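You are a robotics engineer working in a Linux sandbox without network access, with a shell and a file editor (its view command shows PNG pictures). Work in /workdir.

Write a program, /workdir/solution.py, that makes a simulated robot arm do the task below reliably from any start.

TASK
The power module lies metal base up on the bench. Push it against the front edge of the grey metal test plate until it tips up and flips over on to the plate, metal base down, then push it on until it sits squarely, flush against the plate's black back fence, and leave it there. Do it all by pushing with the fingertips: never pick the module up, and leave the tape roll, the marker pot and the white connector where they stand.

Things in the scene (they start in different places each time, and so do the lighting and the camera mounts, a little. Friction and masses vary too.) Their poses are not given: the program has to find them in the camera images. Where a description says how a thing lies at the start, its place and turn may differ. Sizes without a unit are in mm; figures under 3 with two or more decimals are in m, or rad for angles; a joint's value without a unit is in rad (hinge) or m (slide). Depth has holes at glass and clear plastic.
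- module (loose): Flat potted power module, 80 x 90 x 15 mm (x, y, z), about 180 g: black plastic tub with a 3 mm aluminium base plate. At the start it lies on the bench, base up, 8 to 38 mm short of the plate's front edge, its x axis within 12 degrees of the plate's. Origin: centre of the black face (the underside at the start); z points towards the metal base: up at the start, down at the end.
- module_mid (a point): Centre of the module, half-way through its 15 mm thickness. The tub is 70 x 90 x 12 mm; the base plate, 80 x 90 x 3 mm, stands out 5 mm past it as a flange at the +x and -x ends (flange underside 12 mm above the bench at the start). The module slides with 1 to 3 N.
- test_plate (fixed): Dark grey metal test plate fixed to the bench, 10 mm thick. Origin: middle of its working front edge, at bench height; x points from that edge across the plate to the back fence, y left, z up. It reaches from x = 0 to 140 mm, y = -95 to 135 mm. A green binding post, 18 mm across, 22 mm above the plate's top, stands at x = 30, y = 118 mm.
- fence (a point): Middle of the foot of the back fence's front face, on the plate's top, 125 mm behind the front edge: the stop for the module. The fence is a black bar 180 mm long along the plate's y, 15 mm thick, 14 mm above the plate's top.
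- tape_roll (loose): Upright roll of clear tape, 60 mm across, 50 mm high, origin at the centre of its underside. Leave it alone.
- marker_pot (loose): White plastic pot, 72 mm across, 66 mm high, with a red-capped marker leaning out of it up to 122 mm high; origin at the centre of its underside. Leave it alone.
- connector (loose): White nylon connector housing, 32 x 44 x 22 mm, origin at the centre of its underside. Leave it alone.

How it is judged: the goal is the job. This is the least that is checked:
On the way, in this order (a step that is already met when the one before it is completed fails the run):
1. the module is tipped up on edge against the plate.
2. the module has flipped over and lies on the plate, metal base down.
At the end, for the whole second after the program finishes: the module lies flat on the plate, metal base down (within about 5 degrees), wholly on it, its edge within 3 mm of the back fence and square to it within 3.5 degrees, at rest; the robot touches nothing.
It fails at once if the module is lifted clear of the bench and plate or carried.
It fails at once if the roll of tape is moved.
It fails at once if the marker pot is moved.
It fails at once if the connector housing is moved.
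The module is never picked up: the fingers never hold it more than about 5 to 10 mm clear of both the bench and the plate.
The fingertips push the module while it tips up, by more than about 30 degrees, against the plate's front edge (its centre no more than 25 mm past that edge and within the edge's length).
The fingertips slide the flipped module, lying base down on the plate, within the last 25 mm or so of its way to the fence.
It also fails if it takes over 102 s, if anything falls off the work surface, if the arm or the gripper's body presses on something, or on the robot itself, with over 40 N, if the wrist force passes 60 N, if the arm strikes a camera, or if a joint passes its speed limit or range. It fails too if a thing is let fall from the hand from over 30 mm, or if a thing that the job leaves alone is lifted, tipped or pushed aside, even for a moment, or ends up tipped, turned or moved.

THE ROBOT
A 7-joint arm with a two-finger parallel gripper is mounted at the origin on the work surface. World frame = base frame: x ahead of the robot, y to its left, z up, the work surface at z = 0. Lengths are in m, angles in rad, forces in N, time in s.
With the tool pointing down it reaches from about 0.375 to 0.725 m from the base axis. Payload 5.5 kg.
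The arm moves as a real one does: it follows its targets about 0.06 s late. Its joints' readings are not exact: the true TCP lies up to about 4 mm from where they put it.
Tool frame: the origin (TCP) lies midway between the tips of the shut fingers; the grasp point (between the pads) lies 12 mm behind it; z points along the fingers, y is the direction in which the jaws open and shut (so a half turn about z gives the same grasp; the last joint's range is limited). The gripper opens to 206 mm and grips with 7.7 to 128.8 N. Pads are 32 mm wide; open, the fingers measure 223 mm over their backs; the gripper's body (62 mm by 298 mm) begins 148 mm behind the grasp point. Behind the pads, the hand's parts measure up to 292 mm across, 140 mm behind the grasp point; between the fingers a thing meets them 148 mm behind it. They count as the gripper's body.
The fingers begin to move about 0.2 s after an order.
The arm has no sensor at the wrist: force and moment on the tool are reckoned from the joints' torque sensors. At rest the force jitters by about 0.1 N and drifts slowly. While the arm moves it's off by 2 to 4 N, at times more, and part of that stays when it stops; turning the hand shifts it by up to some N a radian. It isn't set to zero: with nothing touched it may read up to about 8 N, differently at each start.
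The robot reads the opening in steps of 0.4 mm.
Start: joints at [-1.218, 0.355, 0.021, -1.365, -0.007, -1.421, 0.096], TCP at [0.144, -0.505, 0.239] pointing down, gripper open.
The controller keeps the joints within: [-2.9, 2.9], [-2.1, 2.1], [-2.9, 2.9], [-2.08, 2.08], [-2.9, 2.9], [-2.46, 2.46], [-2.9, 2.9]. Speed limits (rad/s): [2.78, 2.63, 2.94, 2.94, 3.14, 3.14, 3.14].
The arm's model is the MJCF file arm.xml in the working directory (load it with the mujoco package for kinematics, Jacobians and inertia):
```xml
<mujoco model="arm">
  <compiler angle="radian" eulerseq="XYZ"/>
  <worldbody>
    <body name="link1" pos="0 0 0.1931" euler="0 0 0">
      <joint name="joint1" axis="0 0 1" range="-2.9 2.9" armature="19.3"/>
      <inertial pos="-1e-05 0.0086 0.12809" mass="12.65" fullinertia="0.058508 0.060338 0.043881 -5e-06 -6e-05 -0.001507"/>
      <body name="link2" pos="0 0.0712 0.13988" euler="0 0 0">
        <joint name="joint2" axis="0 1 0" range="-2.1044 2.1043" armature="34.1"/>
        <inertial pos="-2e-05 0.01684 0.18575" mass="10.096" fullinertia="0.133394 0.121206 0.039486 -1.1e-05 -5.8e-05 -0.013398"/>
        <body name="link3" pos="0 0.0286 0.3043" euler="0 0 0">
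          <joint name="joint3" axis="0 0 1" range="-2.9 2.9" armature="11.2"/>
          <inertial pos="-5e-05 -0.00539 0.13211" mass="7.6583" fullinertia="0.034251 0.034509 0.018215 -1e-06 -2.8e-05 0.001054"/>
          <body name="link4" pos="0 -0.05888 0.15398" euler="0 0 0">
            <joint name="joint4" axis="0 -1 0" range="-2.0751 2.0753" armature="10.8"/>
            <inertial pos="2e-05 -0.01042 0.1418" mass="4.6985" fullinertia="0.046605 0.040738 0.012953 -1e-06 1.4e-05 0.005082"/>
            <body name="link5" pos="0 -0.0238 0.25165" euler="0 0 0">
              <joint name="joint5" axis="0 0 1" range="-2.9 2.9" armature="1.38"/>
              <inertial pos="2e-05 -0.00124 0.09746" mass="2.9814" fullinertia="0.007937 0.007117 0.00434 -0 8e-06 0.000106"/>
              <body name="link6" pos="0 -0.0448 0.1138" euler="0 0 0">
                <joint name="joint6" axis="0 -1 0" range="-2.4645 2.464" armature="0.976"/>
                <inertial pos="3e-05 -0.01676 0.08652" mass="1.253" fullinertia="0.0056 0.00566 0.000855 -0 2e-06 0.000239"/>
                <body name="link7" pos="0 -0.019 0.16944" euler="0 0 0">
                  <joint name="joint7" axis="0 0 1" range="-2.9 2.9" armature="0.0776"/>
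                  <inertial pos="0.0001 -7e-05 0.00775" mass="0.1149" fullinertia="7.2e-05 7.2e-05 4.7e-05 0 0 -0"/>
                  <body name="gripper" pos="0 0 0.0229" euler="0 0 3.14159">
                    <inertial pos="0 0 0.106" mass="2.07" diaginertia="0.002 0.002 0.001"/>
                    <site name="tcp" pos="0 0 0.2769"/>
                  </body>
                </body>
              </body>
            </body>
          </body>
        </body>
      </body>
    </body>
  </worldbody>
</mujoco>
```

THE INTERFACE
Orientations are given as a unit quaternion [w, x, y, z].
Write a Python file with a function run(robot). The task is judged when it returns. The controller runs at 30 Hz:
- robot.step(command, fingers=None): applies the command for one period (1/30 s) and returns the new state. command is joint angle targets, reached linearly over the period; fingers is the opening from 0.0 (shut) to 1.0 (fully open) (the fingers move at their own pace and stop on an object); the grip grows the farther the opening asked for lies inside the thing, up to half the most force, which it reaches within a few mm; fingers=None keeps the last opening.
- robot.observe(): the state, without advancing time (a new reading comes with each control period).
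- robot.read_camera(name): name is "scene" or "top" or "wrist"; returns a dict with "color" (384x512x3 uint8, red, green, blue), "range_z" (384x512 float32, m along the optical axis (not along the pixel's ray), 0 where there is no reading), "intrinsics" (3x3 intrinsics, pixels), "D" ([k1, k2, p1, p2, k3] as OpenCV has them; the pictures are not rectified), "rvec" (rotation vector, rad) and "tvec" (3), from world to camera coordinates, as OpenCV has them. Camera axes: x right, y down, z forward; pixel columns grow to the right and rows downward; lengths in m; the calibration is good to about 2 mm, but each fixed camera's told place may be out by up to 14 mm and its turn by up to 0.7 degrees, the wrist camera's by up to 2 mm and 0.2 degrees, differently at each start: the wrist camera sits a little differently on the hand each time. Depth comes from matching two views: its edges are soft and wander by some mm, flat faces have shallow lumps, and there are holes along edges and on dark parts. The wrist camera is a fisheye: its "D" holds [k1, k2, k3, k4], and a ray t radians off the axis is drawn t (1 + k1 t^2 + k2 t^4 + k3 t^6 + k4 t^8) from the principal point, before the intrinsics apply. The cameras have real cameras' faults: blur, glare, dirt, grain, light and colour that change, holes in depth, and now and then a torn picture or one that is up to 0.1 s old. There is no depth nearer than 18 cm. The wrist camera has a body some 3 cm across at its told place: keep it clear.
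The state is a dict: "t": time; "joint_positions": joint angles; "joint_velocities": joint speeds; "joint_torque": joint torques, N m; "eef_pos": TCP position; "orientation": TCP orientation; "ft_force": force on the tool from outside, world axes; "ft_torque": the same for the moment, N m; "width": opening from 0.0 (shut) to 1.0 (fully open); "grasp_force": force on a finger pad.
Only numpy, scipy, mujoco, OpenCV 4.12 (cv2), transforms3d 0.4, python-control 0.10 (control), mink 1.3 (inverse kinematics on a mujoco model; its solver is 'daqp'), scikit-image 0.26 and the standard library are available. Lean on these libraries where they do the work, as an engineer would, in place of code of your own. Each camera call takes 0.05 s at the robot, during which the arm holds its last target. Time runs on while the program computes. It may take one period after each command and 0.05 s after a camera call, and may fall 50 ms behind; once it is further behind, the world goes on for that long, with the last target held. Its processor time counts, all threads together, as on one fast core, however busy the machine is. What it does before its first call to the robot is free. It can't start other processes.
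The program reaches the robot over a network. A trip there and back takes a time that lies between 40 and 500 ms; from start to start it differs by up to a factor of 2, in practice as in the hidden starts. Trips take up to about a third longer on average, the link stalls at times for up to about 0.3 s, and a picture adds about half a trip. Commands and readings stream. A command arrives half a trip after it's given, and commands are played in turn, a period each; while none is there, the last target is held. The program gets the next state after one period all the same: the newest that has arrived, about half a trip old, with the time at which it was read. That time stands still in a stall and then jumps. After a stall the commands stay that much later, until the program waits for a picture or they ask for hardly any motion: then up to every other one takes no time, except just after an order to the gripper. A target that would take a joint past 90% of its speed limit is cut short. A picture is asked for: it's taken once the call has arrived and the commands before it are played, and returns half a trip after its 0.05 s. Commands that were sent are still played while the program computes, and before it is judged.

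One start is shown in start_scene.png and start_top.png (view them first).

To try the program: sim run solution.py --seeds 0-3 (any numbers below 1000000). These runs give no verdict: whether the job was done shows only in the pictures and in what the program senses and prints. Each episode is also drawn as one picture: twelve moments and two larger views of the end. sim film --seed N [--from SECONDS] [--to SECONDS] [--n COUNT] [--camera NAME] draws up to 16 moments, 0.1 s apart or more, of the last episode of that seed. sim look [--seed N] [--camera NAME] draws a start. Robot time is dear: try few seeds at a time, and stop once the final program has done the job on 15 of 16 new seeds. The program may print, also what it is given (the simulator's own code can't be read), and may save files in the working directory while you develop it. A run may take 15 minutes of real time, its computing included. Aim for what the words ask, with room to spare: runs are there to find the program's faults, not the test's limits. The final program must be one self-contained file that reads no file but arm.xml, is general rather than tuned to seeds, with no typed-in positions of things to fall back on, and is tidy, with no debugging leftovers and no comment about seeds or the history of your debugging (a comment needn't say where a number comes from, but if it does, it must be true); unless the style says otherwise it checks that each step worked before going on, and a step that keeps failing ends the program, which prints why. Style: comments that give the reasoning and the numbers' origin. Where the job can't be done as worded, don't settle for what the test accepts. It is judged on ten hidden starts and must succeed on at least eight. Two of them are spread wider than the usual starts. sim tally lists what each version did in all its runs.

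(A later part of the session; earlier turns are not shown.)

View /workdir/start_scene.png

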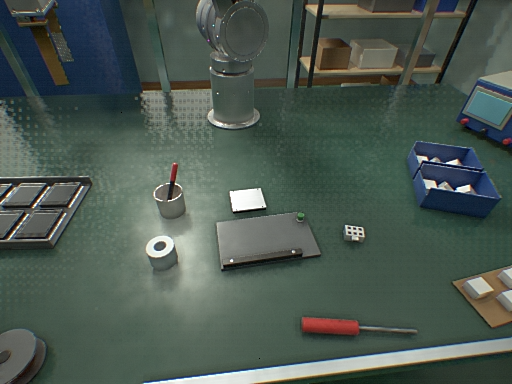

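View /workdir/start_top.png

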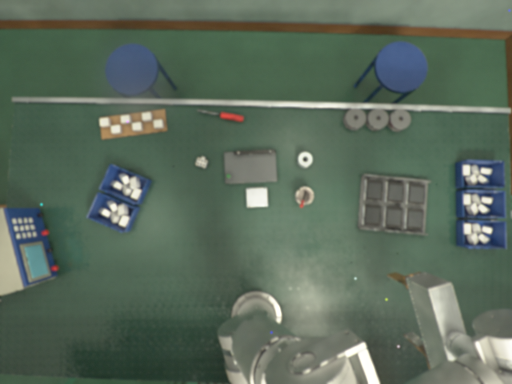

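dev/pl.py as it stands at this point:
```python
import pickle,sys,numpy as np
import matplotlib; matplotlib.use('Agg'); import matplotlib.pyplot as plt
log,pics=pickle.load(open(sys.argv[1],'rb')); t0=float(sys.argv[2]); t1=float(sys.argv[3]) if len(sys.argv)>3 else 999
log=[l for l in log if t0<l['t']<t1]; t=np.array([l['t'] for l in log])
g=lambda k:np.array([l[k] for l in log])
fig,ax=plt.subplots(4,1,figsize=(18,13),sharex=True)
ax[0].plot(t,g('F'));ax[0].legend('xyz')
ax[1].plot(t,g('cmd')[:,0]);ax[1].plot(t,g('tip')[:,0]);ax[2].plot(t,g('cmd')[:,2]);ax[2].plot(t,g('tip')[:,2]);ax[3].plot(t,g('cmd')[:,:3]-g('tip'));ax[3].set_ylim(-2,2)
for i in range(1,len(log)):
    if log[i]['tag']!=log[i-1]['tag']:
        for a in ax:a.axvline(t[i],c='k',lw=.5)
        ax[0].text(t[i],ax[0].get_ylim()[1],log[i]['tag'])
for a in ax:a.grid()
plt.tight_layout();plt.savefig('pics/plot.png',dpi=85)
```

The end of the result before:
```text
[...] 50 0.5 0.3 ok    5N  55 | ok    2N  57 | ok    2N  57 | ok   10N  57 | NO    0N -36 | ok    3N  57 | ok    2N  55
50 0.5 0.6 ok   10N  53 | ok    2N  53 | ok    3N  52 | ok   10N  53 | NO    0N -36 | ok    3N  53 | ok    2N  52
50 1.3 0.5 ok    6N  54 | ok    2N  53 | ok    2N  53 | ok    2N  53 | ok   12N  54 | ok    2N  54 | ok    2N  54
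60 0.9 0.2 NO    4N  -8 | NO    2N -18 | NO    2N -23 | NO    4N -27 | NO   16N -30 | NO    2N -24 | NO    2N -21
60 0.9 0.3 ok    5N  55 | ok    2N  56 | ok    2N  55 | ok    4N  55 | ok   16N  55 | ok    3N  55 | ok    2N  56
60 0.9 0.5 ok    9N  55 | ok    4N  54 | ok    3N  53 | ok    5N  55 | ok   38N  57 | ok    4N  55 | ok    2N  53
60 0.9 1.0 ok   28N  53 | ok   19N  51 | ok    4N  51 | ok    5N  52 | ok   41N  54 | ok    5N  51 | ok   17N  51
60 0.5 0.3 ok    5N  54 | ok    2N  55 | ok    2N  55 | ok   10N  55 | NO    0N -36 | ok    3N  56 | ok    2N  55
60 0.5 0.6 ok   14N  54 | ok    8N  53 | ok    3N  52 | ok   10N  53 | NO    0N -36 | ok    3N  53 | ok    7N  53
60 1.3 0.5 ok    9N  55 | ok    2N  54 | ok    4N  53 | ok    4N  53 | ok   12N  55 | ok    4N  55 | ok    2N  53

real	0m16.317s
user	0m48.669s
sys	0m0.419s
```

```bash
cd /workdir; cat > solution.py <<'E'
"""Flip the power module over the test plate's front edge and push it to the fence.

The plan
  1. Find the plate and the module in depth pictures. Colour is not needed for
     that, which matters because the wrist picture can be almost black.
  2. Touch the bench behind the module: the arm's own height reading can be 4 mm
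     out, and the flip needs it to about 1 mm.
  3. Push the module against the plate's edge with both fingers, held apart so
     that it squares up. Where it stops gives the edge's place by touch.
  4. Lift its rear flange by friction and follow the flange's arc until the
     module topples on to the plate.
  5. Find it again, push it until the fence stops it, withdraw and look.
Each round starts from what the camera sees, so a failed step is simply retried.

Lengths are in mm and forces in N. A `pose` is (x, y, yaw) of a frame on the
bench. The arm is steered by its `tip`: (x, y, z, lean) in the plate's frame of
the point midway between the fingertips' leading corners.
"""
from typing import NamedTuple

import cv2
import mujoco
import numpy as np
from scipy import ndimage
from scipy.optimize import least_squares
from scipy.spatial.transform import Rotation
from scipy.special import expit

MM = 1e-3
DT = 1 / 30

# Sizes from the task description.
PLATE_TOP, PLATE_BACK, PLATE_RIGHT, PLATE_LEFT = 10, 140, -95, 135
FENCE_X, FENCE_HEIGHT, FENCE_HALF = 125, 14, 90
POST_X, POST_Y, POST_RADIUS, POST_HEIGHT = 30, 118, 9, 22
LENGTH, WIDTH, THICKNESS = 80, 90, 15
FLANGE, TUB_HEIGHT = 5, 12
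FINGER_WIDTH, FULL_OPENING = 32, 206
TIME_LIMIT = 102

# The fingers' backs are then 77 mm apart: as much leverage for squaring the
# 90 mm wide module as leaves 6 mm to spare on each side.
OPENING = 60
# The hand leans towards the fence, so the leading corners are the lowest points:
# they are what touches the bench, and the rest of the fingers' ends stays clear
# of the tub when the module passes upright (it balances at about 100 degrees).
LEAN = np.radians(10)
# Joint 3 is held here. With the elbow swung out the upright hand reaches in to
# about 0.3 m from the base; with joint 3 at zero, joint 4 stops it near 0.4 m.
ELBOW = -1.2
POSTURE = np.array([0.8, 0.8, ELBOW, -1.7, 1.0, -1.2, -0.9])  # IK first guess
# From here the wrist camera sees plate and module between the open fingers,
# and the fingertips are well above the tallest thing (the marker, 122 mm).
VIEW = np.array([-35, 0, 200, 0.0])
HOVER = 45      # height for travel over the module (its top is at most at 25)
SKIM = 2        # fingertips' height over the bench while pushing
STANDOFF = 10   # room between module and descending fingers; vision errs by ~3

# The force reading wanders by up to 4 N in motion and the module slides with up
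# to 3 N, so only more than their sum means that something solid was met.
TOUCH_FORCE = 9
ABORT_FORCE = 30  # half the wrist's limit
# Readings come late, so a probing command may lead the measured tip by only so
# much. The arm's measured stiffness is about 65 N/mm vertically and 8 N/mm
# horizontally, so either lead caps the force near 20 N whatever the delay.
LEAD_DOWN, LEAD_AHEAD = 0.35, 2.2


class StepFailed(Exception):
    """A step did not work; another round may put that right."""


class GiveUp(Exception):
    """The job cannot safely be continued."""


# ------------------------------------------------------------------ geometry

def rot2(angle):
    c, s = np.cos(angle), np.sin(angle)
    return np.array([[c, -s], [s, c]])


def to_local(pose, xy):
    return (np.asarray(xy) - pose[:2]) @ rot2(pose[2])


def to_parent(pose, xy):
    return pose[:2] + np.asarray(xy) @ rot2(pose[2]).T


def inside(points, x0, x1, y0, y1):
    x, y = points[..., 0], points[..., 1]
    return (x > x0) & (x < x1) & (y > y0) & (y < y1)


def tipping_corner(tilt):
    """(x, z) of the fingertips' corners that holds the module at `tilt`.

    The origin is the foot of the plate's edge. The rear flange rests against the
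    fingers' leading faces, `depth` above the corners. That depth is made to
    shrink as the module rises, for two reasons: the tub, 5 mm inside the
    flange, would otherwise swing into the corners; and a flange that keeps
    slipping down the fingers can't jam, so the push stays near 1 N.
    """
    along = np.array([np.cos(tilt), -np.sin(tilt)])
    normal = np.array([np.sin(tilt), np.cos(tilt)])
    overhang_gap = TUB_HEIGHT - PLATE_TOP
    if FLANGE * np.tan(tilt) < overhang_gap:
        # The tub rocks on the plate's edge; the front flange is still in the air.
        flange = [0, PLATE_TOP] - (LENGTH - FLANGE) * along + overhang_gap * normal
    else:
        # The front flange is the pivot. It slides forward as the tub rides over
        # the edge, until the push is too light to beat its friction.
        pivot = FLANGE / np.cos(min(tilt, np.radians(50)))
        flange = [pivot, PLATE_TOP] - LENGTH * along
    # Of the 5 mm ledge the corners take 3.3: grazing the tub only presses on it,
    # while slipping off the flange drops the module.
    depth = 3.3 / np.sin(tilt - LEAN)
    # Early on, the 10 mm of finger below the flange is used up at an even pace.
    depth = min(depth, np.interp(np.degrees(tilt), [12, 60], [9, 4.3]))
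    return flange - depth * np.array([np.sin(LEAN), np.cos(LEAN)])


# ---------------------------------------------------------------- perception

class Module(NamedTuple):
    """The module's upper face, in the plate's frame."""
    x: float
    y: float
    yaw: float
    length: float
    width: float
    top: float
    slope_x: float
    slope_y: float

    @property
    def tilt(self):
        return np.arctan(np.hypot(self.slope_x, self.slope_y))

    @property
    def half_extent(self):
        """Half the flanged outline's extent along the plate's x."""
        return (LENGTH * np.cos(self.yaw) + WIDTH * abs(np.sin(self.yaw))) / 2

    def lies_flat_on(self, level):
        return abs(self.top - level - THICKNESS) < 2.5 and self.tilt < np.radians(3)

    def __str__(self):
        return (f"x {self.x:.1f}, y {self.y:.1f}, top {self.top:.1f}, "
                f"{self.length:.0f} x {self.width:.0f} mm, turned "
                f"{np.degrees(self.yaw):.1f}, tilted {np.degrees(self.tilt):.1f} deg")


def plane_basis(points):
    return np.c_[points[:, :2], np.ones(len(points))]


def relief_points(picture, fisheye):
    """World x, y and height above the bench of the pixels within the arm's reach."""
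    rows, cols = np.nonzero(picture["range_z"] > 0)
    if len(rows) < 5000:
        return np.empty((0, 3))
    undistort = cv2.fisheye.undistortPoints if fisheye else cv2.undistortPoints
    rays = undistort(np.c_[cols, rows].astype(float)[:, None],
                     np.asarray(picture["intrinsics"], float),
                     np.asarray(picture["D"], float))[:, 0]
    points = plane_basis(rays) * picture["range_z"][rows, cols, None]
    turn = Rotation.from_rotvec(picture["rvec"]).as_matrix()
    points = (points - picture["tvec"]) @ turn / MM
    points = points[inside(points, 250, 850, -400, 400) & (points[:, 2] < 150)]
    if len(points) < 5000:
        return np.empty((0, 3))
    # The camera's told pose is some mm out, so heights are taken from the bench
    # as seen: the lowest large plane, fitted within a narrowing band.
    basis = plane_basis(points)
    height = points[:, 2] - np.percentile(points[:, 2], 20)
    for band in (5, 4, 3, 2, 2):
        bench = np.flatnonzero(abs(height) < band)[::5]
        plane = np.linalg.lstsq(basis[bench], points[bench, 2], rcond=None)[0]
        height = points[:, 2] - basis @ plane
    return np.c_[points[:, :2], height]


def thin(points, count=8000):
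    return points[::max(1, len(points) // count)]


def cell_centres(x0, x1, y0, y1, cell):
    axes = np.arange(x0 + cell / 2, x1, cell), np.arange(y0 + cell / 2, y1, cell)
    return np.stack(np.meshgrid(*axes, indexing="ij"), -1)


def height_map(points, x0, x1, y0, y1, cell):
    """Mean height per cell; holes take the nearest reading."""
    bins = np.arange(x0, x1 + cell / 2, cell), np.arange(y0, y1 + cell / 2, cell)
    count = np.histogram2d(points[:, 0], points[:, 1], bins)[0]
    total = np.histogram2d(points[:, 0], points[:, 1], bins, weights=points[:, 2])[0]
    nearest = ndimage.distance_transform_edt(
        count == 0, return_distances=False, return_indices=True)
    return (total / np.maximum(count, 1))[tuple(nearest)].astype(np.float32)


def soft_box(xy, x0, x1, y0, y1, blur=1.2):
    """1 inside a rectangle and 0 outside, with edges as soft as the depth's."""
    x, y = xy[..., 0], xy[..., 1]
    return (expit((x - x0) / blur) * expit((x1 - x) / blur)
            * expit((y - y0) / blur) * expit((y1 - y) / blur))


def plate_relief(xy):
    """Height of the bare plate with its fence and post."""
    return (PLATE_TOP * soft_box(xy, 0, PLATE_BACK, PLATE_RIGHT, PLATE_LEFT)
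            + FENCE_HEIGHT * soft_box(xy, FENCE_X, PLATE_BACK, -FENCE_HALF, FENCE_HALF)
            + POST_HEIGHT * soft_box(xy - [POST_X, POST_Y], -POST_RADIUS, POST_RADIUS,
                                     -POST_RADIUS, POST_RADIUS))


def search_plate(points):
    """Rough pose of the plate: its relief matched all over the arm's reach."""
    cell, centre, half = 4, (550, 0), 400
    origin = np.array([centre[0] - half, centre[1] - half])
    heights = np.clip(height_map(points, origin[0], origin[0] + 2 * half,
                                 origin[1], origin[1] + 2 * half, cell), -5, 35)
    # The template takes in a rim of bench, too narrow to hold much of the module.
    patch = cell_centres(-8, PLATE_BACK + 12, PLATE_RIGHT - 13, PLATE_LEFT + 13, cell)
    template = plate_relief(patch).astype(np.float32)
    cells = cell_centres(-half, half, -half, half, cell)
    matches = []
    for yaw in np.radians(np.arange(-60, 61, 3)):
        frame = np.array([*centre, yaw])
        source = ((to_parent(frame, cells) - origin) / cell - 0.5).astype(np.float32)
        turned = cv2.remap(heights, source[..., 1], source[..., 0], cv2.INTER_LINEAR)
        cost, _, (col, row), _ = cv2.minMaxLoc(
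            cv2.matchTemplate(turned, template, cv2.TM_SQDIFF))
        matches.append((cost, *to_parent(frame, cells[row, col] - patch[0, 0]), yaw))
    return np.array(min(matches)[1:])


def fit_plate(points, pose):
    """Refine the plate's pose. The robust loss lets the module lie on it."""
    for _ in range(2):
        near = thin(points[inside(to_local(pose, points[:, :2]), -14, PLATE_BACK + 14,
                                  PLATE_RIGHT - 14, PLATE_LEFT + 14)])
        if len(near) < 1000:
            raise StepFailed("too little depth on the plate")
        fit = least_squares(lambda p: plate_relief(to_local(p, near[:, :2])) - near[:, 2],
                            pose, loss="cauchy", f_scale=2, x_scale=[1, 1, 0.01],
                            max_nfev=15)
        pose = fit.x
    # Bare bench would match only the rim, about a quarter of these points.
    if np.mean(abs(fit.fun) < 3) < 0.55:
        raise StepFailed("the plate was not found")
    return pose


def fit_module(points):
    """The module in points given in the plate's frame, on the bench or the plate."""
    area, cell = (-180, FENCE_X - 3, -130, 130), 2
    cells = cell_centres(*area, cell)
    heights = height_map(points, *area, cell)
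    # What stands proud of the known relief, but lower than the tape and the pot.
    proud = (heights - plate_relief(cells) > 6) & (heights < 42)
    labels, count = ndimage.label(ndimage.binary_opening(proud, np.ones((5, 5))))
    misfit = abs(np.bincount(labels.ravel())[1:] * cell**2 / (LENGTH * WIDTH) - 1)
    if count == 0 or misfit.min() > 0.5:
        raise StepFailed("the module was not found")
    blob = labels == misfit.argmin() + 1
    centre, _, angle = cv2.minAreaRect(cells[blob].astype(np.float32))
    pose = np.array([*centre, np.radians((angle + 45) % 90 - 45)])

    near = thin(points[inside(to_local(pose, points[:, :2]), -50, 50, -55, 55)])
    ground = plate_relief(near[:, :2])

    def residual(p):
        xy = to_local(p[:3], near[:, :2])
        cover = soft_box(xy, -p[3] / 2, p[3] / 2, -p[4] / 2, p[4] / 2)
        return ground * (1 - cover) + (p[5] + xy @ p[6:]) * cover - near[:, 2]

    guess = np.r_[pose, LENGTH - FLANGE, WIDTH, np.median(heights[blob]), 0, 0]
    return Module(*least_squares(residual, guess, loss="cauchy", f_scale=2, max_nfev=20,
                                 x_scale=[1, 1, 0.01, 1, 1, 1, 0.01, 0.01]).x)


# -------------------------------------------------------------------- motion

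def ease(seconds):
    """Minimum-jerk progress from 0 to 1, one value per control period."""
    s = np.linspace(0, 1, max(2, round(seconds / DT)) + 1)[1:]
    return s**3 * (10 - 15 * s + 6 * s**2)


class Arm:
    """Moves the tip in `frame` (the plate's pose) and reads tip and force there."""

    def __init__(self, robot):
        self.robot = robot
        self.model = mujoco.MjModel.from_xml_path("arm.xml")
        self.data = mujoco.MjData(self.model)
        self.frame = np.zeros(3)
        self.state = robot.observe()
        self.joints = np.array(self.state["joint_positions"])
        self.target = None
        self.opening = FULL_OPENING
        self.force_zero = np.zeros(3)

    @property
    def tip(self):
        hand = Rotation.from_quat(np.roll(self.state["orientation"], -1))
        point = np.asarray(self.state["eef_pos"]) / MM + hand.apply([FINGER_WIDTH / 2, 0, 0])
        return np.r_[to_local(self.frame, point[:2]), point[2]]

    @property
    def force(self):
        force = self.state["ft_force"] - self.force_zero
        return np.r_[force[:2] @ rot2(self.frame[2]), force[2]]

    def solve(self, target, joints):
        """Newton IK; with joint 3 held, the other six are fully determined."""
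        hand = Rotation.from_euler("ZYX", [self.frame[2], target[3], np.pi])
        tcp = (np.r_[to_parent(self.frame, target[:2]), target[2]]
               - hand.apply([FINGER_WIDTH / 2, 0, 0])) * MM
        joints, jacobian, free = joints.copy(), np.zeros((6, 7)), [0, 1, 3, 4, 5, 6]
        for _ in range(50):
            self.data.qpos[:] = joints
            mujoco.mj_kinematics(self.model, self.data)
            mujoco.mj_comPos(self.model, self.data)
            site = self.data.site("tcp")
            turn = hand * Rotation.from_matrix(site.xmat.reshape(3, 3)).inv()
            error = np.r_[tcp - site.xpos, turn.as_rotvec()]
            if np.linalg.norm(error) < 1e-6:
                if np.all(abs(joints) < self.model.jnt_range[:, 1] - 0.02):
                    return joints
                break
            mujoco.mj_jacSite(self.model, self.data, jacobian[:3], jacobian[3:], site.id)
            change = np.linalg.solve(jacobian[:, free], error)
            joints[free] += change * min(1, 0.3 / abs(change).max())
        raise GiveUp(f"the tip can't reach {np.round(target[:3])} on the plate")

    def send(self, joints):
        self.joints = joints
        self.state = self.robot.step(joints, self.opening / FULL_OPENING)

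    def step(self, target):
        self.target = np.array(target, float)
        self.send(self.solve(self.target, self.joints))

    def hold(self, seconds):
        for _ in range(round(seconds / DT)):
            self.send(self.joints)

    def settle(self):
        """Wait until the readings show that the last command has been played."""
        for _ in range(round(2 / DT)):
            self.send(self.joints)
            if (np.linalg.norm(self.tip - self.target[:3]) < 1
                    and abs(self.state["joint_velocities"]).max() < 0.01):
                return

    def tare(self):
        """Zero the force; nothing may be touching."""
        self.settle()
        readings = []
        for _ in range(6):
            self.send(self.joints)
            readings.append(self.state["ft_force"])
        self.force_zero = np.mean(readings, axis=0)

    def set_opening(self, opening):
        self.opening = opening
        for _ in range(round(3 / DT)):
            if abs(self.state["width"] * FULL_OPENING - opening) < 5:
                return
            self.send(self.joints)
        raise GiveUp("the fingers did not reach their opening")

    def swing(self, target, seconds):
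        """Joint-space move, for the long way from the start pose."""
        start, goal = self.joints, self.solve(target, POSTURE)
        for s in ease(seconds):
            self.send(start + s * (goal - start))
        self.target = np.array(target, float)

    def move(self, target, speed=130, guarded=False):
        """Straight move at about this mean speed (mm/s)."""
        start = self.target
        change = np.asarray(target) - start
        for s in ease(0.3 + np.linalg.norm(change[:3]) / speed):
            self.step(start + s * change)
            if guarded and np.linalg.norm(self.force) > TOUCH_FORCE + 3:
                raise StepFailed("the fingers met something on the way")

    def shift(self, x=0, z=0, **options):
        self.move(self.target + [x, 0, z, 0], **options)

    def probe(self, axis, limit, speed, lead):
        """Creep along an axis to a firm touch; return the tip's coordinate there."""
        sign = np.sign(limit - self.target[axis])
        deadline = self.state["t"] + 3 + 3 * abs(limit - self.target[axis]) / speed
        firm = 0
        while sign * (limit - self.tip[axis]) > 0 and self.state["t"] < deadline:
            # A real touch lasts; a spike in the force estimate doesn't.
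            firm = firm + 1 if -sign * self.force[axis] > TOUCH_FORCE else 0
            if firm == 5:
                return self.tip[axis]
            room = lead - sign * (self.target[axis] - self.tip[axis])
            target = self.target.copy()
            target[axis] += 0 if firm else sign * np.clip(room, 0, speed * DT)
            self.step(target)
        raise StepFailed("nothing solid was met where it should be")

    def follow(self, path, speed):
        """Trace a polyline of targets, starting and stopping over about 3 mm."""
        path = np.vstack([self.target, path])
        marks = np.r_[0, np.cumsum(np.linalg.norm(np.diff(path[:, :3], axis=0), axis=1))]
        done = 0
        while done < marks[-1]:
            ramp = np.sqrt((min(done, marks[-1] - done) + 0.05) / 3)
            done += speed * min(1, ramp) * DT
            self.step([np.interp(done, marks, column) for column in path.T])
            if np.linalg.norm(self.force) > ABORT_FORCE:
                raise StepFailed("the module jammed")


# ------------------------------------------------------------------- the job

class Job:
    def __init__(self, robot):
        self.robot = robot
        self.arm = Arm(robot)
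        self.points = None     # the latest survey, in the plate's frame
        self.bench = None      # the tip's z reading when it touches the bench
        self.edge = 0          # the tip's x reading at the plate's front edge
        self.at_fence = False  # the last push ended on something solid

    def capture(self, camera, count):
        """Pool several pictures: depth edges wander from one to the next."""
        points = np.vstack([relief_points(self.robot.read_camera(camera), camera == "wrist")
                            for _ in range(count)])
        if len(points) == 0:
            raise StepFailed(f"the {camera} camera gives no depth")
        return points

    def in_plate_frame(self, points):
        return np.c_[to_local(self.arm.frame, points[:, :2]), points[:, 2]]

    def approach(self):
        """Find the plate roughly with a fixed camera and bring the hand over it."""
        for camera in ("scene", "top", "scene", "top"):
            try:
                points = self.capture(camera, 1)
                self.arm.frame = fit_plate(points, search_plate(points))
            except StepFailed as failure:
                print(f"{camera} camera: {failure}")
            else:
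                return self.arm.swing(VIEW, 3)
        raise GiveUp("neither fixed camera shows the plate")

    def withdraw(self):
        """Back off from whatever is being pushed and rise to the viewing place."""
        arm = self.arm
        if arm.target[2] < HOVER:
            arm.shift(x=-6, speed=30)
        if arm.target[2] < VIEW[2] - 1:
            arm.move([arm.target[0], arm.target[1], max(arm.target[2] + 15, HOVER), LEAN])
            arm.move(VIEW)

    def survey(self):
        """Locate plate and module with the wrist camera, from the viewing place."""
        arm = self.arm
        arm.set_opening(FULL_OPENING)
        arm.settle()
        points = self.capture("wrist", 2)
        plate = fit_plate(points, arm.frame)
        if self.bench is None:  # once touches refer to the frame, it stays put
            place = to_parent(arm.frame, arm.target[:2])
            arm.frame = plate
            arm.target[:2] = to_local(plate, place)
        self.points = np.c_[to_local(plate, points[:, :2]), points[:, 2]]
        module = fit_module(self.points)
        print(f"{arm.state['t']:5.1f} s  module: {module}")
        return module

    def land(self, x, y, z, lean=LEAN):
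        """Bring the fingertips down on to a spot that the survey shows to be free."""
        arm = self.arm
        spot = self.points[inside(self.points, x - FINGER_WIDTH - 5, x,
                                  y - WIDTH / 2, y + WIDTH / 2)]
        # The lowest thing that is to be left alone, the connector, is 22 mm high.
        if np.sum(spot[:, 2] > 18) > 0.02 * len(spot):
            raise StepFailed("there is no room for the fingers")
        arm.set_opening(OPENING)
        arm.move([x, y, HOVER, lean])
        arm.tare()
        arm.move([x, y, z, lean], speed=40, guarded=True)
        arm.tare()

    def seat_on_edge(self, module):
        """Push the module square against the plate's edge and leave it preloaded."""
        arm = self.arm
        # The leaning fingers touch the flange's top, this far ahead of their corners.
        rear = -(LENGTH - FLANGE) - (THICKNESS - SKIM) * np.tan(LEAN)
        x = module.x - module.half_extent - STANDOFF
        self.land(x, module.y, 6 + (self.bench or 0))  # 4 mm of arm error, and 2 spare
        if self.bench is None:
            self.bench = arm.probe(2, -8, speed=1.8, lead=LEAD_DOWN)
            # Joint friction swallows the first 3 to 4 mm of a reversal under load.
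            arm.shift(z=7, speed=20)
        arm.move([x + 2, module.y, self.bench + SKIM, LEAN], speed=12)
        arm.tare()
        # A turned module meets the edge early, so its corner's lead is left to the probe.
        early = 6 + WIDTH / 2 * abs(np.sin(module.yaw)) / 2
        arm.move([max(rear - early, x + 2), module.y, self.bench + SKIM, LEAN],
                 speed=18, guarded=True)
        edge = arm.probe(0, rear + 8, speed=5, lead=LEAD_AHEAD) - rear
        if edge < -6:
            raise StepFailed(f"the module stuck {-edge:.0f} mm short of the plate's edge")
        self.edge = edge

    def arc(self, first, last):
        """Tip targets that take the module from one tilt to another (degrees)."""
        corners = [tipping_corner(t) for t in np.radians(np.arange(first, last + 1))]
        return np.array([[self.edge + x, self.arm.target[1], self.bench + z, LEAN]
                         for x, z in corners])

    def tip_up(self):
        """Raise the module half way and check that it has come along."""
        arm = self.arm
        # Near flat the arc is too steep to follow by position. The preload from
        # seating gives the friction instead, and runs out by about 12 degrees.
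        arm.follow(self.arc(12, 12), speed=7)
        arm.follow(self.arc(13, 45), speed=10)
        arm.settle()
        points = self.in_plate_frame(self.capture("wrist", 1))
        face = points[inside(points, -38, -5, arm.target[1] - 25, arm.target[1] + 25)]
        if len(face) > 50:
            slope = np.linalg.lstsq(plane_basis(face), face[:, 2], rcond=None)[0][0]
            tilt = np.degrees(np.arctan(-slope))
            print(f"{arm.state['t']:5.1f} s  tipped up by {tilt:.0f} deg")
            if tilt < 25:
                raise StepFailed("the module slipped off the fingers")

    def topple(self):
        """Take the module to upright, then 22 mm (16 degrees) on: past its balance."""
        path = self.arc(46, 90)
        self.arm.follow(np.vstack([path, path[-1] + [22, 0, 0, 0]]), speed=12)
        self.arm.hold(0.3)

    def push_to_fence(self, module):
        arm = self.arm
        # The corners pass 3 mm over the flange, and the faces meet the tub's top edge.
        z = PLATE_TOP + THICKNESS - TUB_HEIGHT + 3
        rear = (self.edge + FENCE_X - (LENGTH - FLANGE)
                - (PLATE_TOP + THICKNESS - z) * np.tan(LEAN))
        x = self.edge + module.x - module.half_extent - STANDOFF
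        self.land(x, module.y, self.bench + z)
        early = 5 + WIDTH / 2 * abs(np.sin(module.yaw)) / 2
        arm.move([max(rear - early, x), module.y, self.bench + z, LEAN],
                 speed=18, guarded=True)
        short = rear - arm.probe(0, rear + 8, speed=5, lead=LEAD_AHEAD)
        print(f"{arm.state['t']:5.1f} s  stopped {short:.1f} mm short of the expected place")
        if short > 2.5:
            raise StepFailed("the module stuck before the fence")
        self.at_fence = True

    def pull_back(self, module):
        """Slide a module that fell back across the plate's edge on to the bench."""
        arm = self.arm
        # Here the upright fingers' trailing edges push, a finger's width behind the tip.
        x = self.edge + module.x + module.half_extent + STANDOFF + FINGER_WIDTH
        z = self.bench + PLATE_TOP + 3
        self.land(x, module.y, z, lean=0)
        arm.move([self.edge - 15 + FINGER_WIDTH, module.y, z, 0], speed=25, guarded=True)
        arm.shift(x=12)

    def play_round(self):
        """Look, and do what the module's state calls for. True once the job is done."""
        module = self.survey()
        if module.lies_flat_on(0):
            self.check_time(45)
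            self.seat_on_edge(module)
            self.tip_up()
            self.topple()
        elif self.bench is None:
            raise StepFailed("the module is not seen lying flat on the bench")
        elif module.lies_flat_on(PLATE_TOP):
            gap = FENCE_X - module.x - module.half_extent
            if self.at_fence and gap < 3 and abs(module.yaw) < np.radians(2.5):
                return True
            self.check_time(14)
            self.at_fence = False
            self.push_to_fence(module)
        else:
            self.check_time(55)
            self.pull_back(module)
        return False

    def check_time(self, needed):
        if self.arm.state["t"] + needed > TIME_LIMIT:
            raise GiveUp("there is no time left for another try")

    def do(self):
        self.approach()
        failures = 0
        while failures < 4:
            try:
                if self.play_round():
                    return print("Done: the module lies base down against the fence.")
            except StepFailed as failure:
                failures += 1
                print(f"{self.arm.state['t']:5.1f} s  step failed: {failure}")
            self.withdraw()
        raise GiveUp("steps keep failing")


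def run(robot):
    try:
        Job(robot).do()
    except GiveUp as reason:
        print(f"Stopped: {reason}.")
E
cat > dev/tail.py <<'E'

# ---- development logging only
import pickle as _pk, os as _os
_log=[];_pics=[];_tag=['']
_send=Arm.send
def _s(self,j):
    _send(self,j)
    _log.append(dict(tag=_tag[0],t=self.state['t'],cmd=np.zeros(4) if self.target is None else self.target.copy(),tip=self.tip,F=self.force,q=j,st=self.state))
Arm.send=_s
def _wrap(n):
    f=getattr(Job,n)
    def g(self,*a,**k):
        o=_tag[0];_tag[0]=n
        try: return f(self,*a,**k)
        finally: _tag[0]=o
    setattr(Job,n,g)
for _n in 'withdraw survey land seat_on_edge tip_up topple push_to_fence pull_back'.split(): _wrap(_n)
class _R:
    def __init__(s,r): s.r=r; s.step=r.step; s.observe=r.observe
    def read_camera(s,n):
        p=s.r.read_camera(n); _pics.append((_tag[0],n,p)); return p
def run(robot):
    j=Job(_R(robot))
    try: j.do()
    except GiveUp as r: print('Stopped',r)
    finally:
        pk={}
        for l in _log: pk[l['tag']]=max(pk.get(l['tag'],0),round(float(np.linalg.norm(l['F'])),1))
        n='data/r%03d.pkl'%len(_os.listdir('data'))+'_%d'%abs(j.arm.frame[0])
        print('frame',j.arm.frame.round(2),'bench',j.bench,'edge',j.edge,pk,n)
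        _pk.dump((_log,_pics),open(n,'wb'))
E
cat > dev/go.sh <<'E'
cd /workdir; cat solution.py dev/tail.py $2 > dev/logged.py; sim run dev/logged.py --seeds $1
E
cat > dev/chk.py <<'E'
import sys; sys.path.insert(0,'.'); from solution import *
class R:
    def observe(s): return dict(joint_positions=[-1.218,0.355,0.021,-1.365,-0.007,-1.421,0.096])
a=Arm(R()); q0=a.joints; zmin=1; bad=0
for x in(440,470,520,600,640):
 for y in(-120,0,120):
  for yaw in(-.5,0,.5):
    a.frame=np.array([x,y,yaw])
    try:
        q=a.solve(VIEW,POSTURE)
        for s in ease(3):
            a.data.qpos[:]=q0+s*(q-q0); mujoco.mj_kinematics(a.model,a.data); zmin=min(zmin,a.data.site_xpos[0][2]-.11*abs(a.data.site_xmat[0][7]))
        for t in([-140,0,45,LEAN],[-140,0,0,LEAN],[-77,0,0,LEAN],[35,0,87,LEAN],[50,0,16,LEAN],[80,0,13,0]): q=a.solve(np.array(t),q)
    except GiveUp as e: print(x,y,yaw,e)
print(zmin)
E
python dev/chk.py && bash dev/go.sh 2
```

```text
0.162440587365383
seed 2: ran (57.67 s, 0.82 s of it while the program computed)
  peaks (forces smoothed over 0.04 s; joint_speed as a share of its limit): {'wrist_N': 15.64, 'joint_speed': 0.43}
  printed:
      3.6 s  module: x -68.8, y 7.6, top 15.1, 82 x 92 mm, turned -9.5, tilted 0.3 deg
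     30.9 s  tipped up by 47 deg
     41.9 s  module: x 46.7, y 15.2, top 25.2, 72 x 92 mm, turned -0.0, tilted 0.2 deg
     51.6 s  stopped 0.2 mm short of the expected place
     55.3 s  module: x 85.5, y 14.1, top 25.2, 73 x 91 mm, turned -0.0, tilted 0.2 deg
    Done: the module lies base down against the fence.
    frame [ 5.3491e+02  5.3300e+00 -2.2000e-01] bench -1.1133768135183768 edge 1.439845748851937 {'': 3.8, 'survey': 2.2, 'land': 3.5, 'seat_on_edge': 15.6, 'tip_up': 15.6, 'topple': 3.0, 'withdraw': 13.0, 'push_to_fence': 11.6} data/r003.pkl_534
seed 2 drawn, picture: /workdir/pics/film_4_2.png
1 run
```

```bash
cd /workdir; python dev/pl.py data/r003.pkl_534 7; sim film --seed 2 --from 21 --to 39 --n 16 --camera wrist
```

View /workdir/pics/plot.png

View /workdir/pics/film_4_2.png

View /workdir/pics/part_3_2.png

```text
picture: /workdir/pics/part_3_2.png
```

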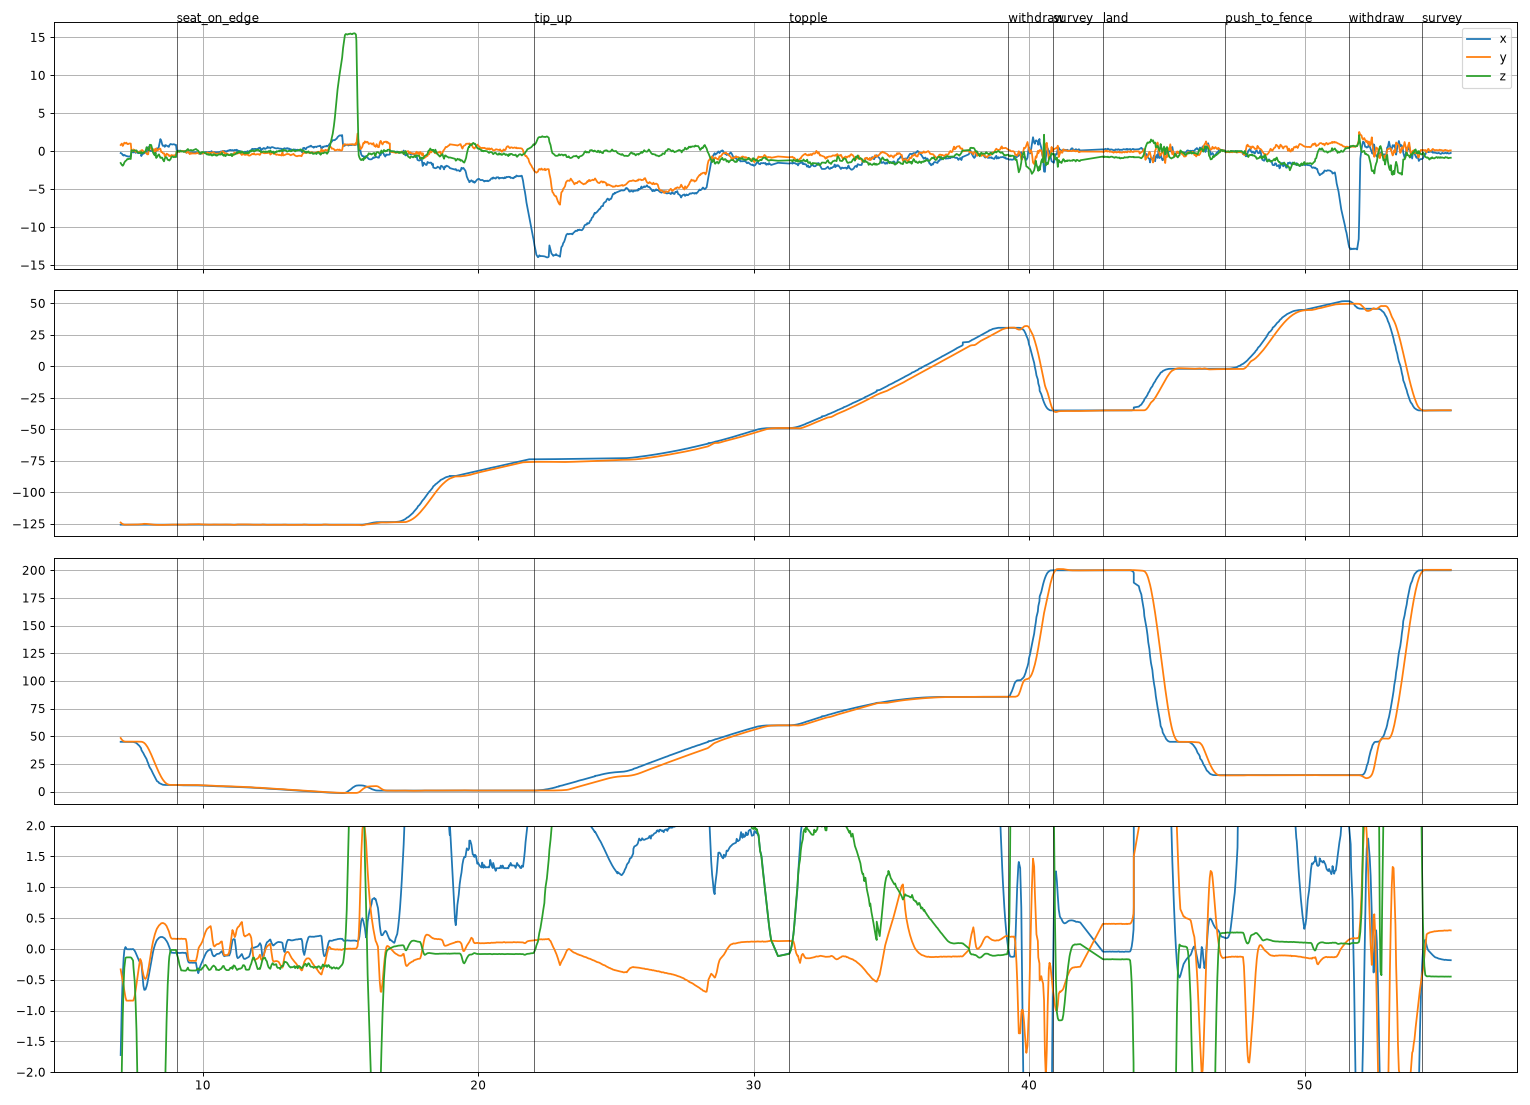

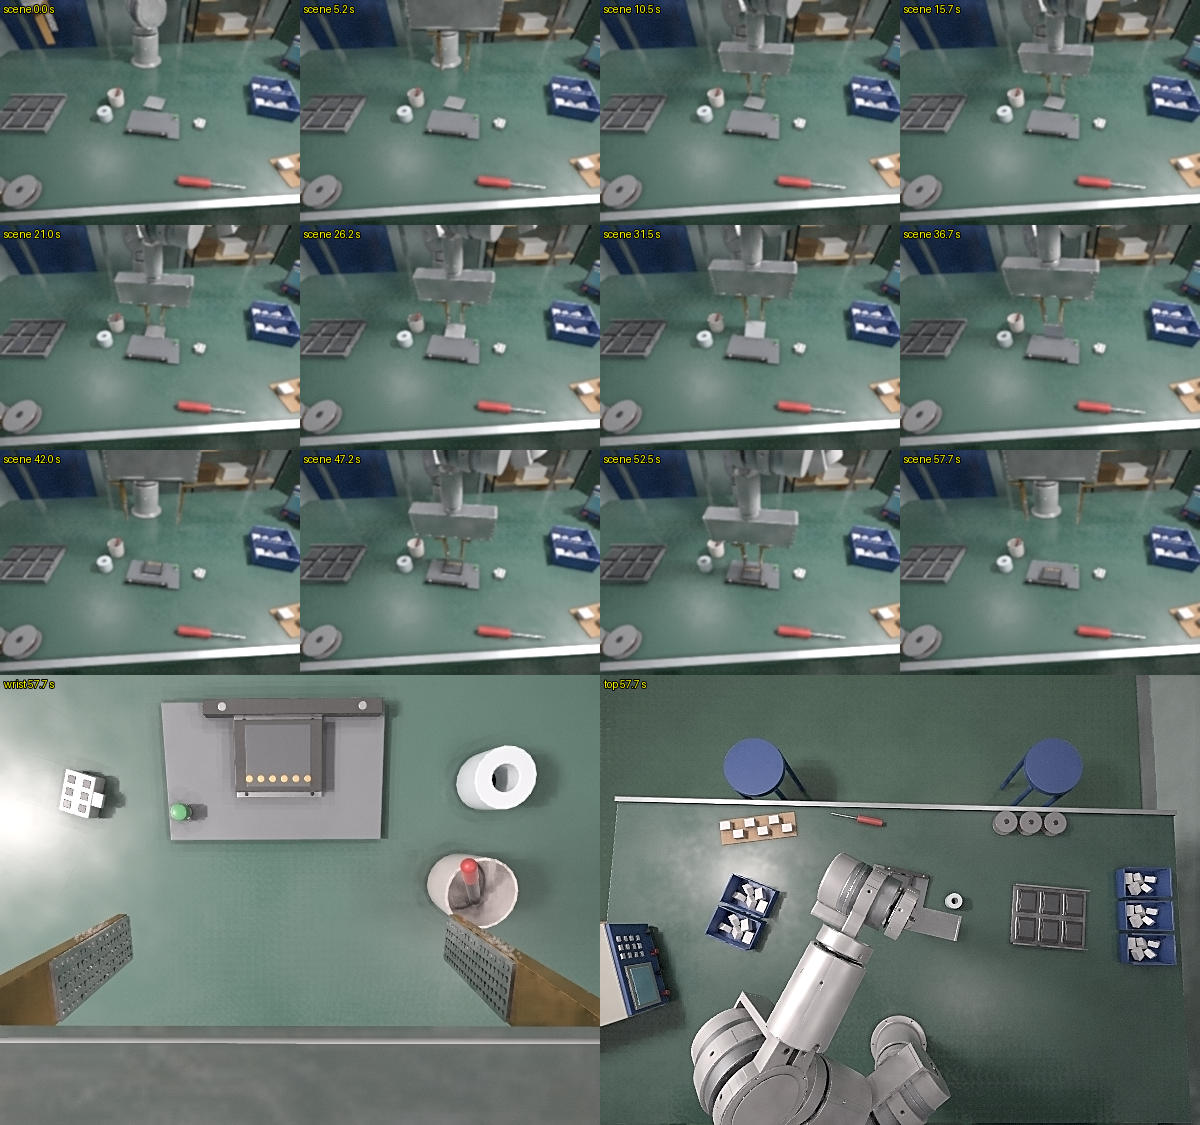

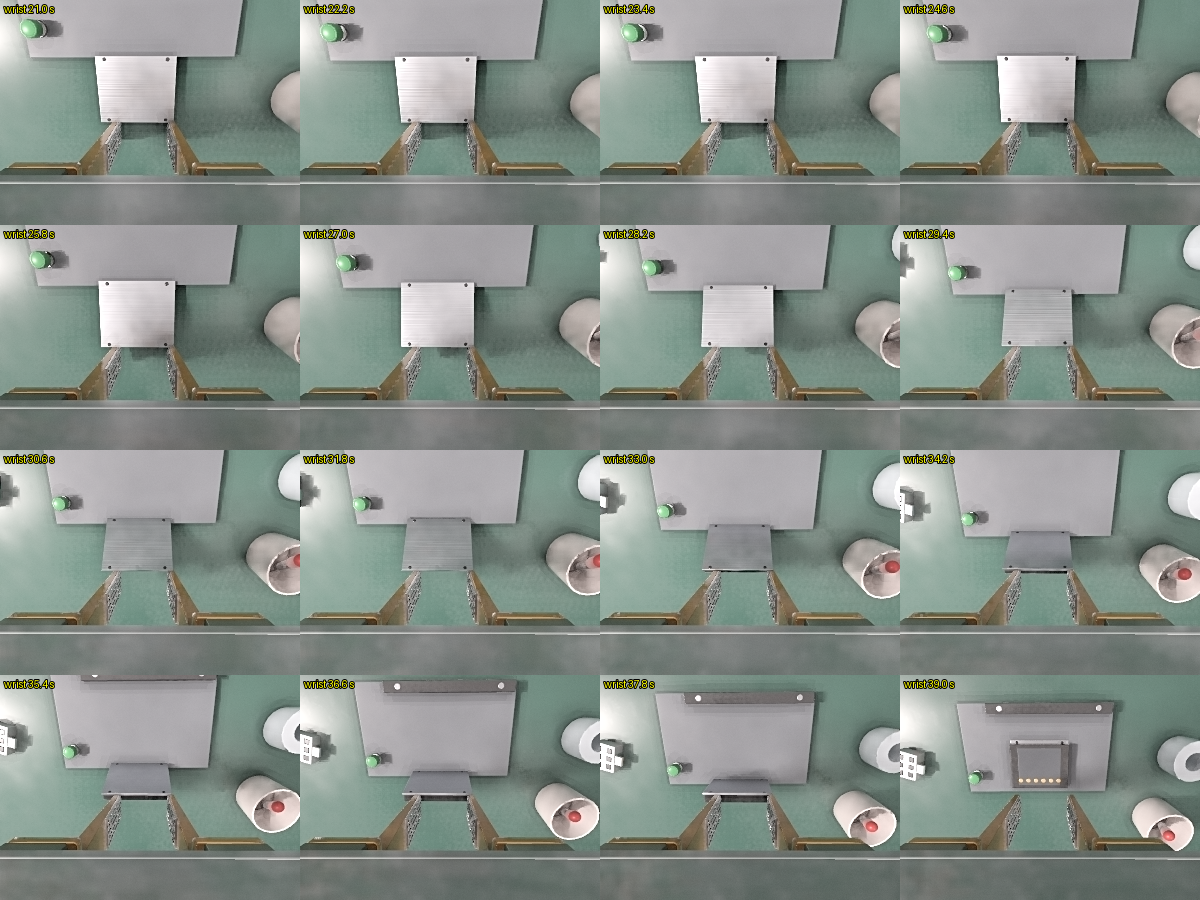

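```bash
cd /workdir; python - <<'E'
s=open('solution.py').read()
def rep(a,b):
    global s
    assert s.count(a)>=1,a
    s=s.replace(a,b)
rep('''    def lies_flat_on(self, level):''','''    @property
    def rear_y(self):
        """Middle of the rear edge. Pushed there, the module squares up about it."""
        return self.y - LENGTH / 2 * np.sin(self.yaw)

    def lies_flat_on(self, level):''')
rep('''            arm.shift(x=-6, speed=30)
''','''            # Slantwise, because joint friction makes the tip dip 3 mm as it reverses.
            arm.shift(x=-7, z=4, speed=30)
''')
rep('''        x = module.x - module.half_extent - STANDOFF
        self.land(x, module.y, 6''','''        x, y = module.x - module.half_extent - STANDOFF, module.rear_y
        self.land(x, y, 6''')
rep("[x + 2, module.y,","[x + 2, y,")
rep("x + 2), module.y,","x + 2), y,")
rep('''        # The corners pass 3 mm over the flange, and the faces meet the tub's top edge.
        z = PLATE_TOP + THICKNESS - TUB_HEIGHT + 3''','''        # The corners pass 5 mm over the flange, and the faces meet the tub's top edge.
        z = PLATE_TOP + THICKNESS - TUB_HEIGHT + 5''')
rep('''        x = self.edge + module.x - module.half_extent - STANDOFF
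        self.land(x, module.y,''','''        x, y = self.edge + module.x - module.half_extent - STANDOFF, module.rear_y
        self.land(x, y,''')
rep("early, x), module.y,","early, x), y,")
rep("runs out by about 12 degrees","then runs out along the arc")
open('solution.py','w').write(s)
E
bash dev/go.sh 0-1; bash dev/go.sh 3-5
```

```text
seed 0: ran (59.82 s, 0.64 s of it while the program computed)
  peaks (forces smoothed over 0.04 s; joint_speed as a share of its limit): {'wrist_N': 12.81, 'joint_speed': 0.39}
  printed:
      3.7 s  module: x -64.0, y 17.1, top 15.0, 82 x 91 mm, turned 5.5, tilted 0.2 deg
     32.3 s  tipped up by 48 deg
     43.4 s  module: x 46.7, y 12.6, top 25.3, 72 x 92 mm, turned 0.3, tilted 0.2 deg
     53.6 s  stopped 0.1 mm short of the expected place
     57.4 s  module: x 85.5, y 12.5, top 25.2, 73 x 91 mm, turned 0.7, tilted 0.2 deg
    Done: the module lies base down against the fence.
    frame [ 5.9218e+02 -1.8290e+01 -2.5000e-01] bench -1.345540624170737 edge 1.7471952839461125 {'': 7.5, 'survey': 8.0, 'land': 8.2, 'seat_on_edge': 10.7, 'tip_up': 13.1, 'topple': 2.5, 'withdraw': 12.6, 'push_to_fence': 12.0} data/r005.pkl_592
seed 1: ran (57.97 s, 0.67 s of it while the program computed)
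  peaks (forces smoothed over 0.04 s; joint_speed as a share of its limit): {'wrist_N': 18.79, 'joint_speed': 0.43}
  printed:
      3.8 s  module: x -74.5, y -3.3, top 15.0, 83 x 90 mm, turned -1.6, tilted 0.3 deg
     31.1 s  tipped up by 47 deg
     42.1 s  module: x 47.0, y -1.8, top 25.1, 73 x 92 mm, turned 0.2, tilted 0.2 deg
     51.8 s  stopped 0.2 mm short of the expected place
     55.6 s  module: x 85.7, y -2.8, top 25.2, 72 x 93 mm, turned 0.2, tilted 0.2 deg
    Done: the module lies base down against the fence.
    frame [4.9809e+02 9.5100e+00 2.2000e-01] bench -0.931083223073756 edge 1.9438426250534349 {'': 6.5, 'survey': 6.5, 'land': 7.1, 'seat_on_edge': 17.2, 'tip_up': 19.8, 'topple': 2.3, 'withdraw': 14.7, 'push_to_fence': 12.0} data/r004.pkl_498
seed 0 drawn, picture: /workdir/pics/film_6_0.png
seed 1 drawn, picture: /workdir/pics/film_6_1.png
2 run
seed 3: ran (60.89 s, 0.65 s of it while the program computed)
  peaks (forces smoothed over 0.04 s; joint_speed as a share of its limit): {'wrist_N': 16.12, 'joint_speed': 0.43}
  printed:
      3.7 s  module: x -77.8, y -3.7, top 14.9, 82 x 92 mm, turned -8.1, tilted 0.3 deg
     33.1 s  tipped up by 47 deg
     44.2 s  module: x 46.6, y 2.2, top 25.1, 73 x 91 mm, turned -0.1, tilted 0.2 deg
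     54.5 s  stopped 0.1 mm short of the expected place
     58.3 s  module: x 85.6, y 1.4, top 25.0, 73 x 92 mm, turned -0.9, tilted 0.5 deg
    Done: the module lies base down against the fence.
    frame [5.2848e+02 1.3080e+01 3.0000e-02] bench -0.9916190448853017 edge 1.283156443122138 {'': 3.0, 'survey': 2.8, 'land': 3.2, 'seat_on_edge': 12.5, 'tip_up': 17.0, 'topple': 2.9, 'withdraw': 14.2, 'push_to_fence': 12.0} data/r007.pkl_528
seed 4: ran (101.37 s, 1.15 s of it while the program computed)
  peaks (forces smoothed over 0.04 s; joint_speed as a share of its limit): {'wrist_N': 25.46, 'joint_speed': 0.41}
  printed:
      4.2 s  module: x -67.3, y -4.7, top 14.9, 80 x 91 mm, turned -8.0, tilted 0.4 deg
     36.9 s  step failed: nothing solid was met where it should be
     41.0 s  module: x -66.7, y -4.8, top 14.9, 81 x 91 mm, turned -7.8, tilted 0.5 deg
     73.0 s  tipped up by 46 deg
     84.3 s  module: x 47.3, y -0.1, top 24.9, 73 x 91 mm, turned -0.2, tilted 0.2 deg
     94.8 s  stopped 0.2 mm short of the expected place
     98.7 s  module: x 85.6, y -0.6, top 24.9, 73 x 90 mm, turned -0.3, tilted 0.3 deg
    Done: the module lies base down against the fence.
    frame [ 5.6946e+02  3.0000e-02 -2.2000e-01] bench -1.200311577158682 edge 0.9251993918546333 {'': 4.9, 'survey': 3.1, 'land': 4.4, 'seat_on_edge': 12.6, 'withdraw': 26.4, 'tip_up': 14.5, 'topple': 3.1, 'push_to_fence': 12.2} data/r008.pkl_569
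seed 5: ran (59.28 s, 0.92 s of it while the program computed)
  peaks (forces smoothed over 0.04 s; joint_speed as a share of its limit): {'wrist_N': 16.91, 'joint_speed': 0.51}
  printed:
      3.7 s  module: x -80.0, y -6.1, top 15.1, 83 x 92 mm, turned -10.7, tilted 0.3 deg
     32.0 s  tipped up by 47 deg
     42.9 s  module: x 46.2, y 2.5, top 25.3, 73 x 91 mm, turned -0.4, tilted 0.1 deg
     52.8 s  stopped 0.2 mm short of the expected place
     56.8 s  module: x 84.9, y 1.5, top 25.3, 73 x 92 mm, turned 0.3, tilted 0.5 deg
    Done: the module lies base down against the fence.
    frame [ 5.0142e+02  1.5482e+02 -1.2000e-01] bench -1.0961807960865424 edge -1.1563743501441337 {'': 7.6, 'survey': 5.6, 'land': 6.1, 'seat_on_edge': 16.2, 'tip_up': 12.9, 'topple': 1.9, 'withdraw': 13.8, 'push_to_fence': 12.7} data/r006.pkl_501
seed 3 drawn, picture: /workdir/pics/film_9_3.png
seed 4 drawn, picture: /workdir/pics/film_9_4.png
seed 5 drawn, picture: /workdir/pics/film_9_5.png
3 run
```

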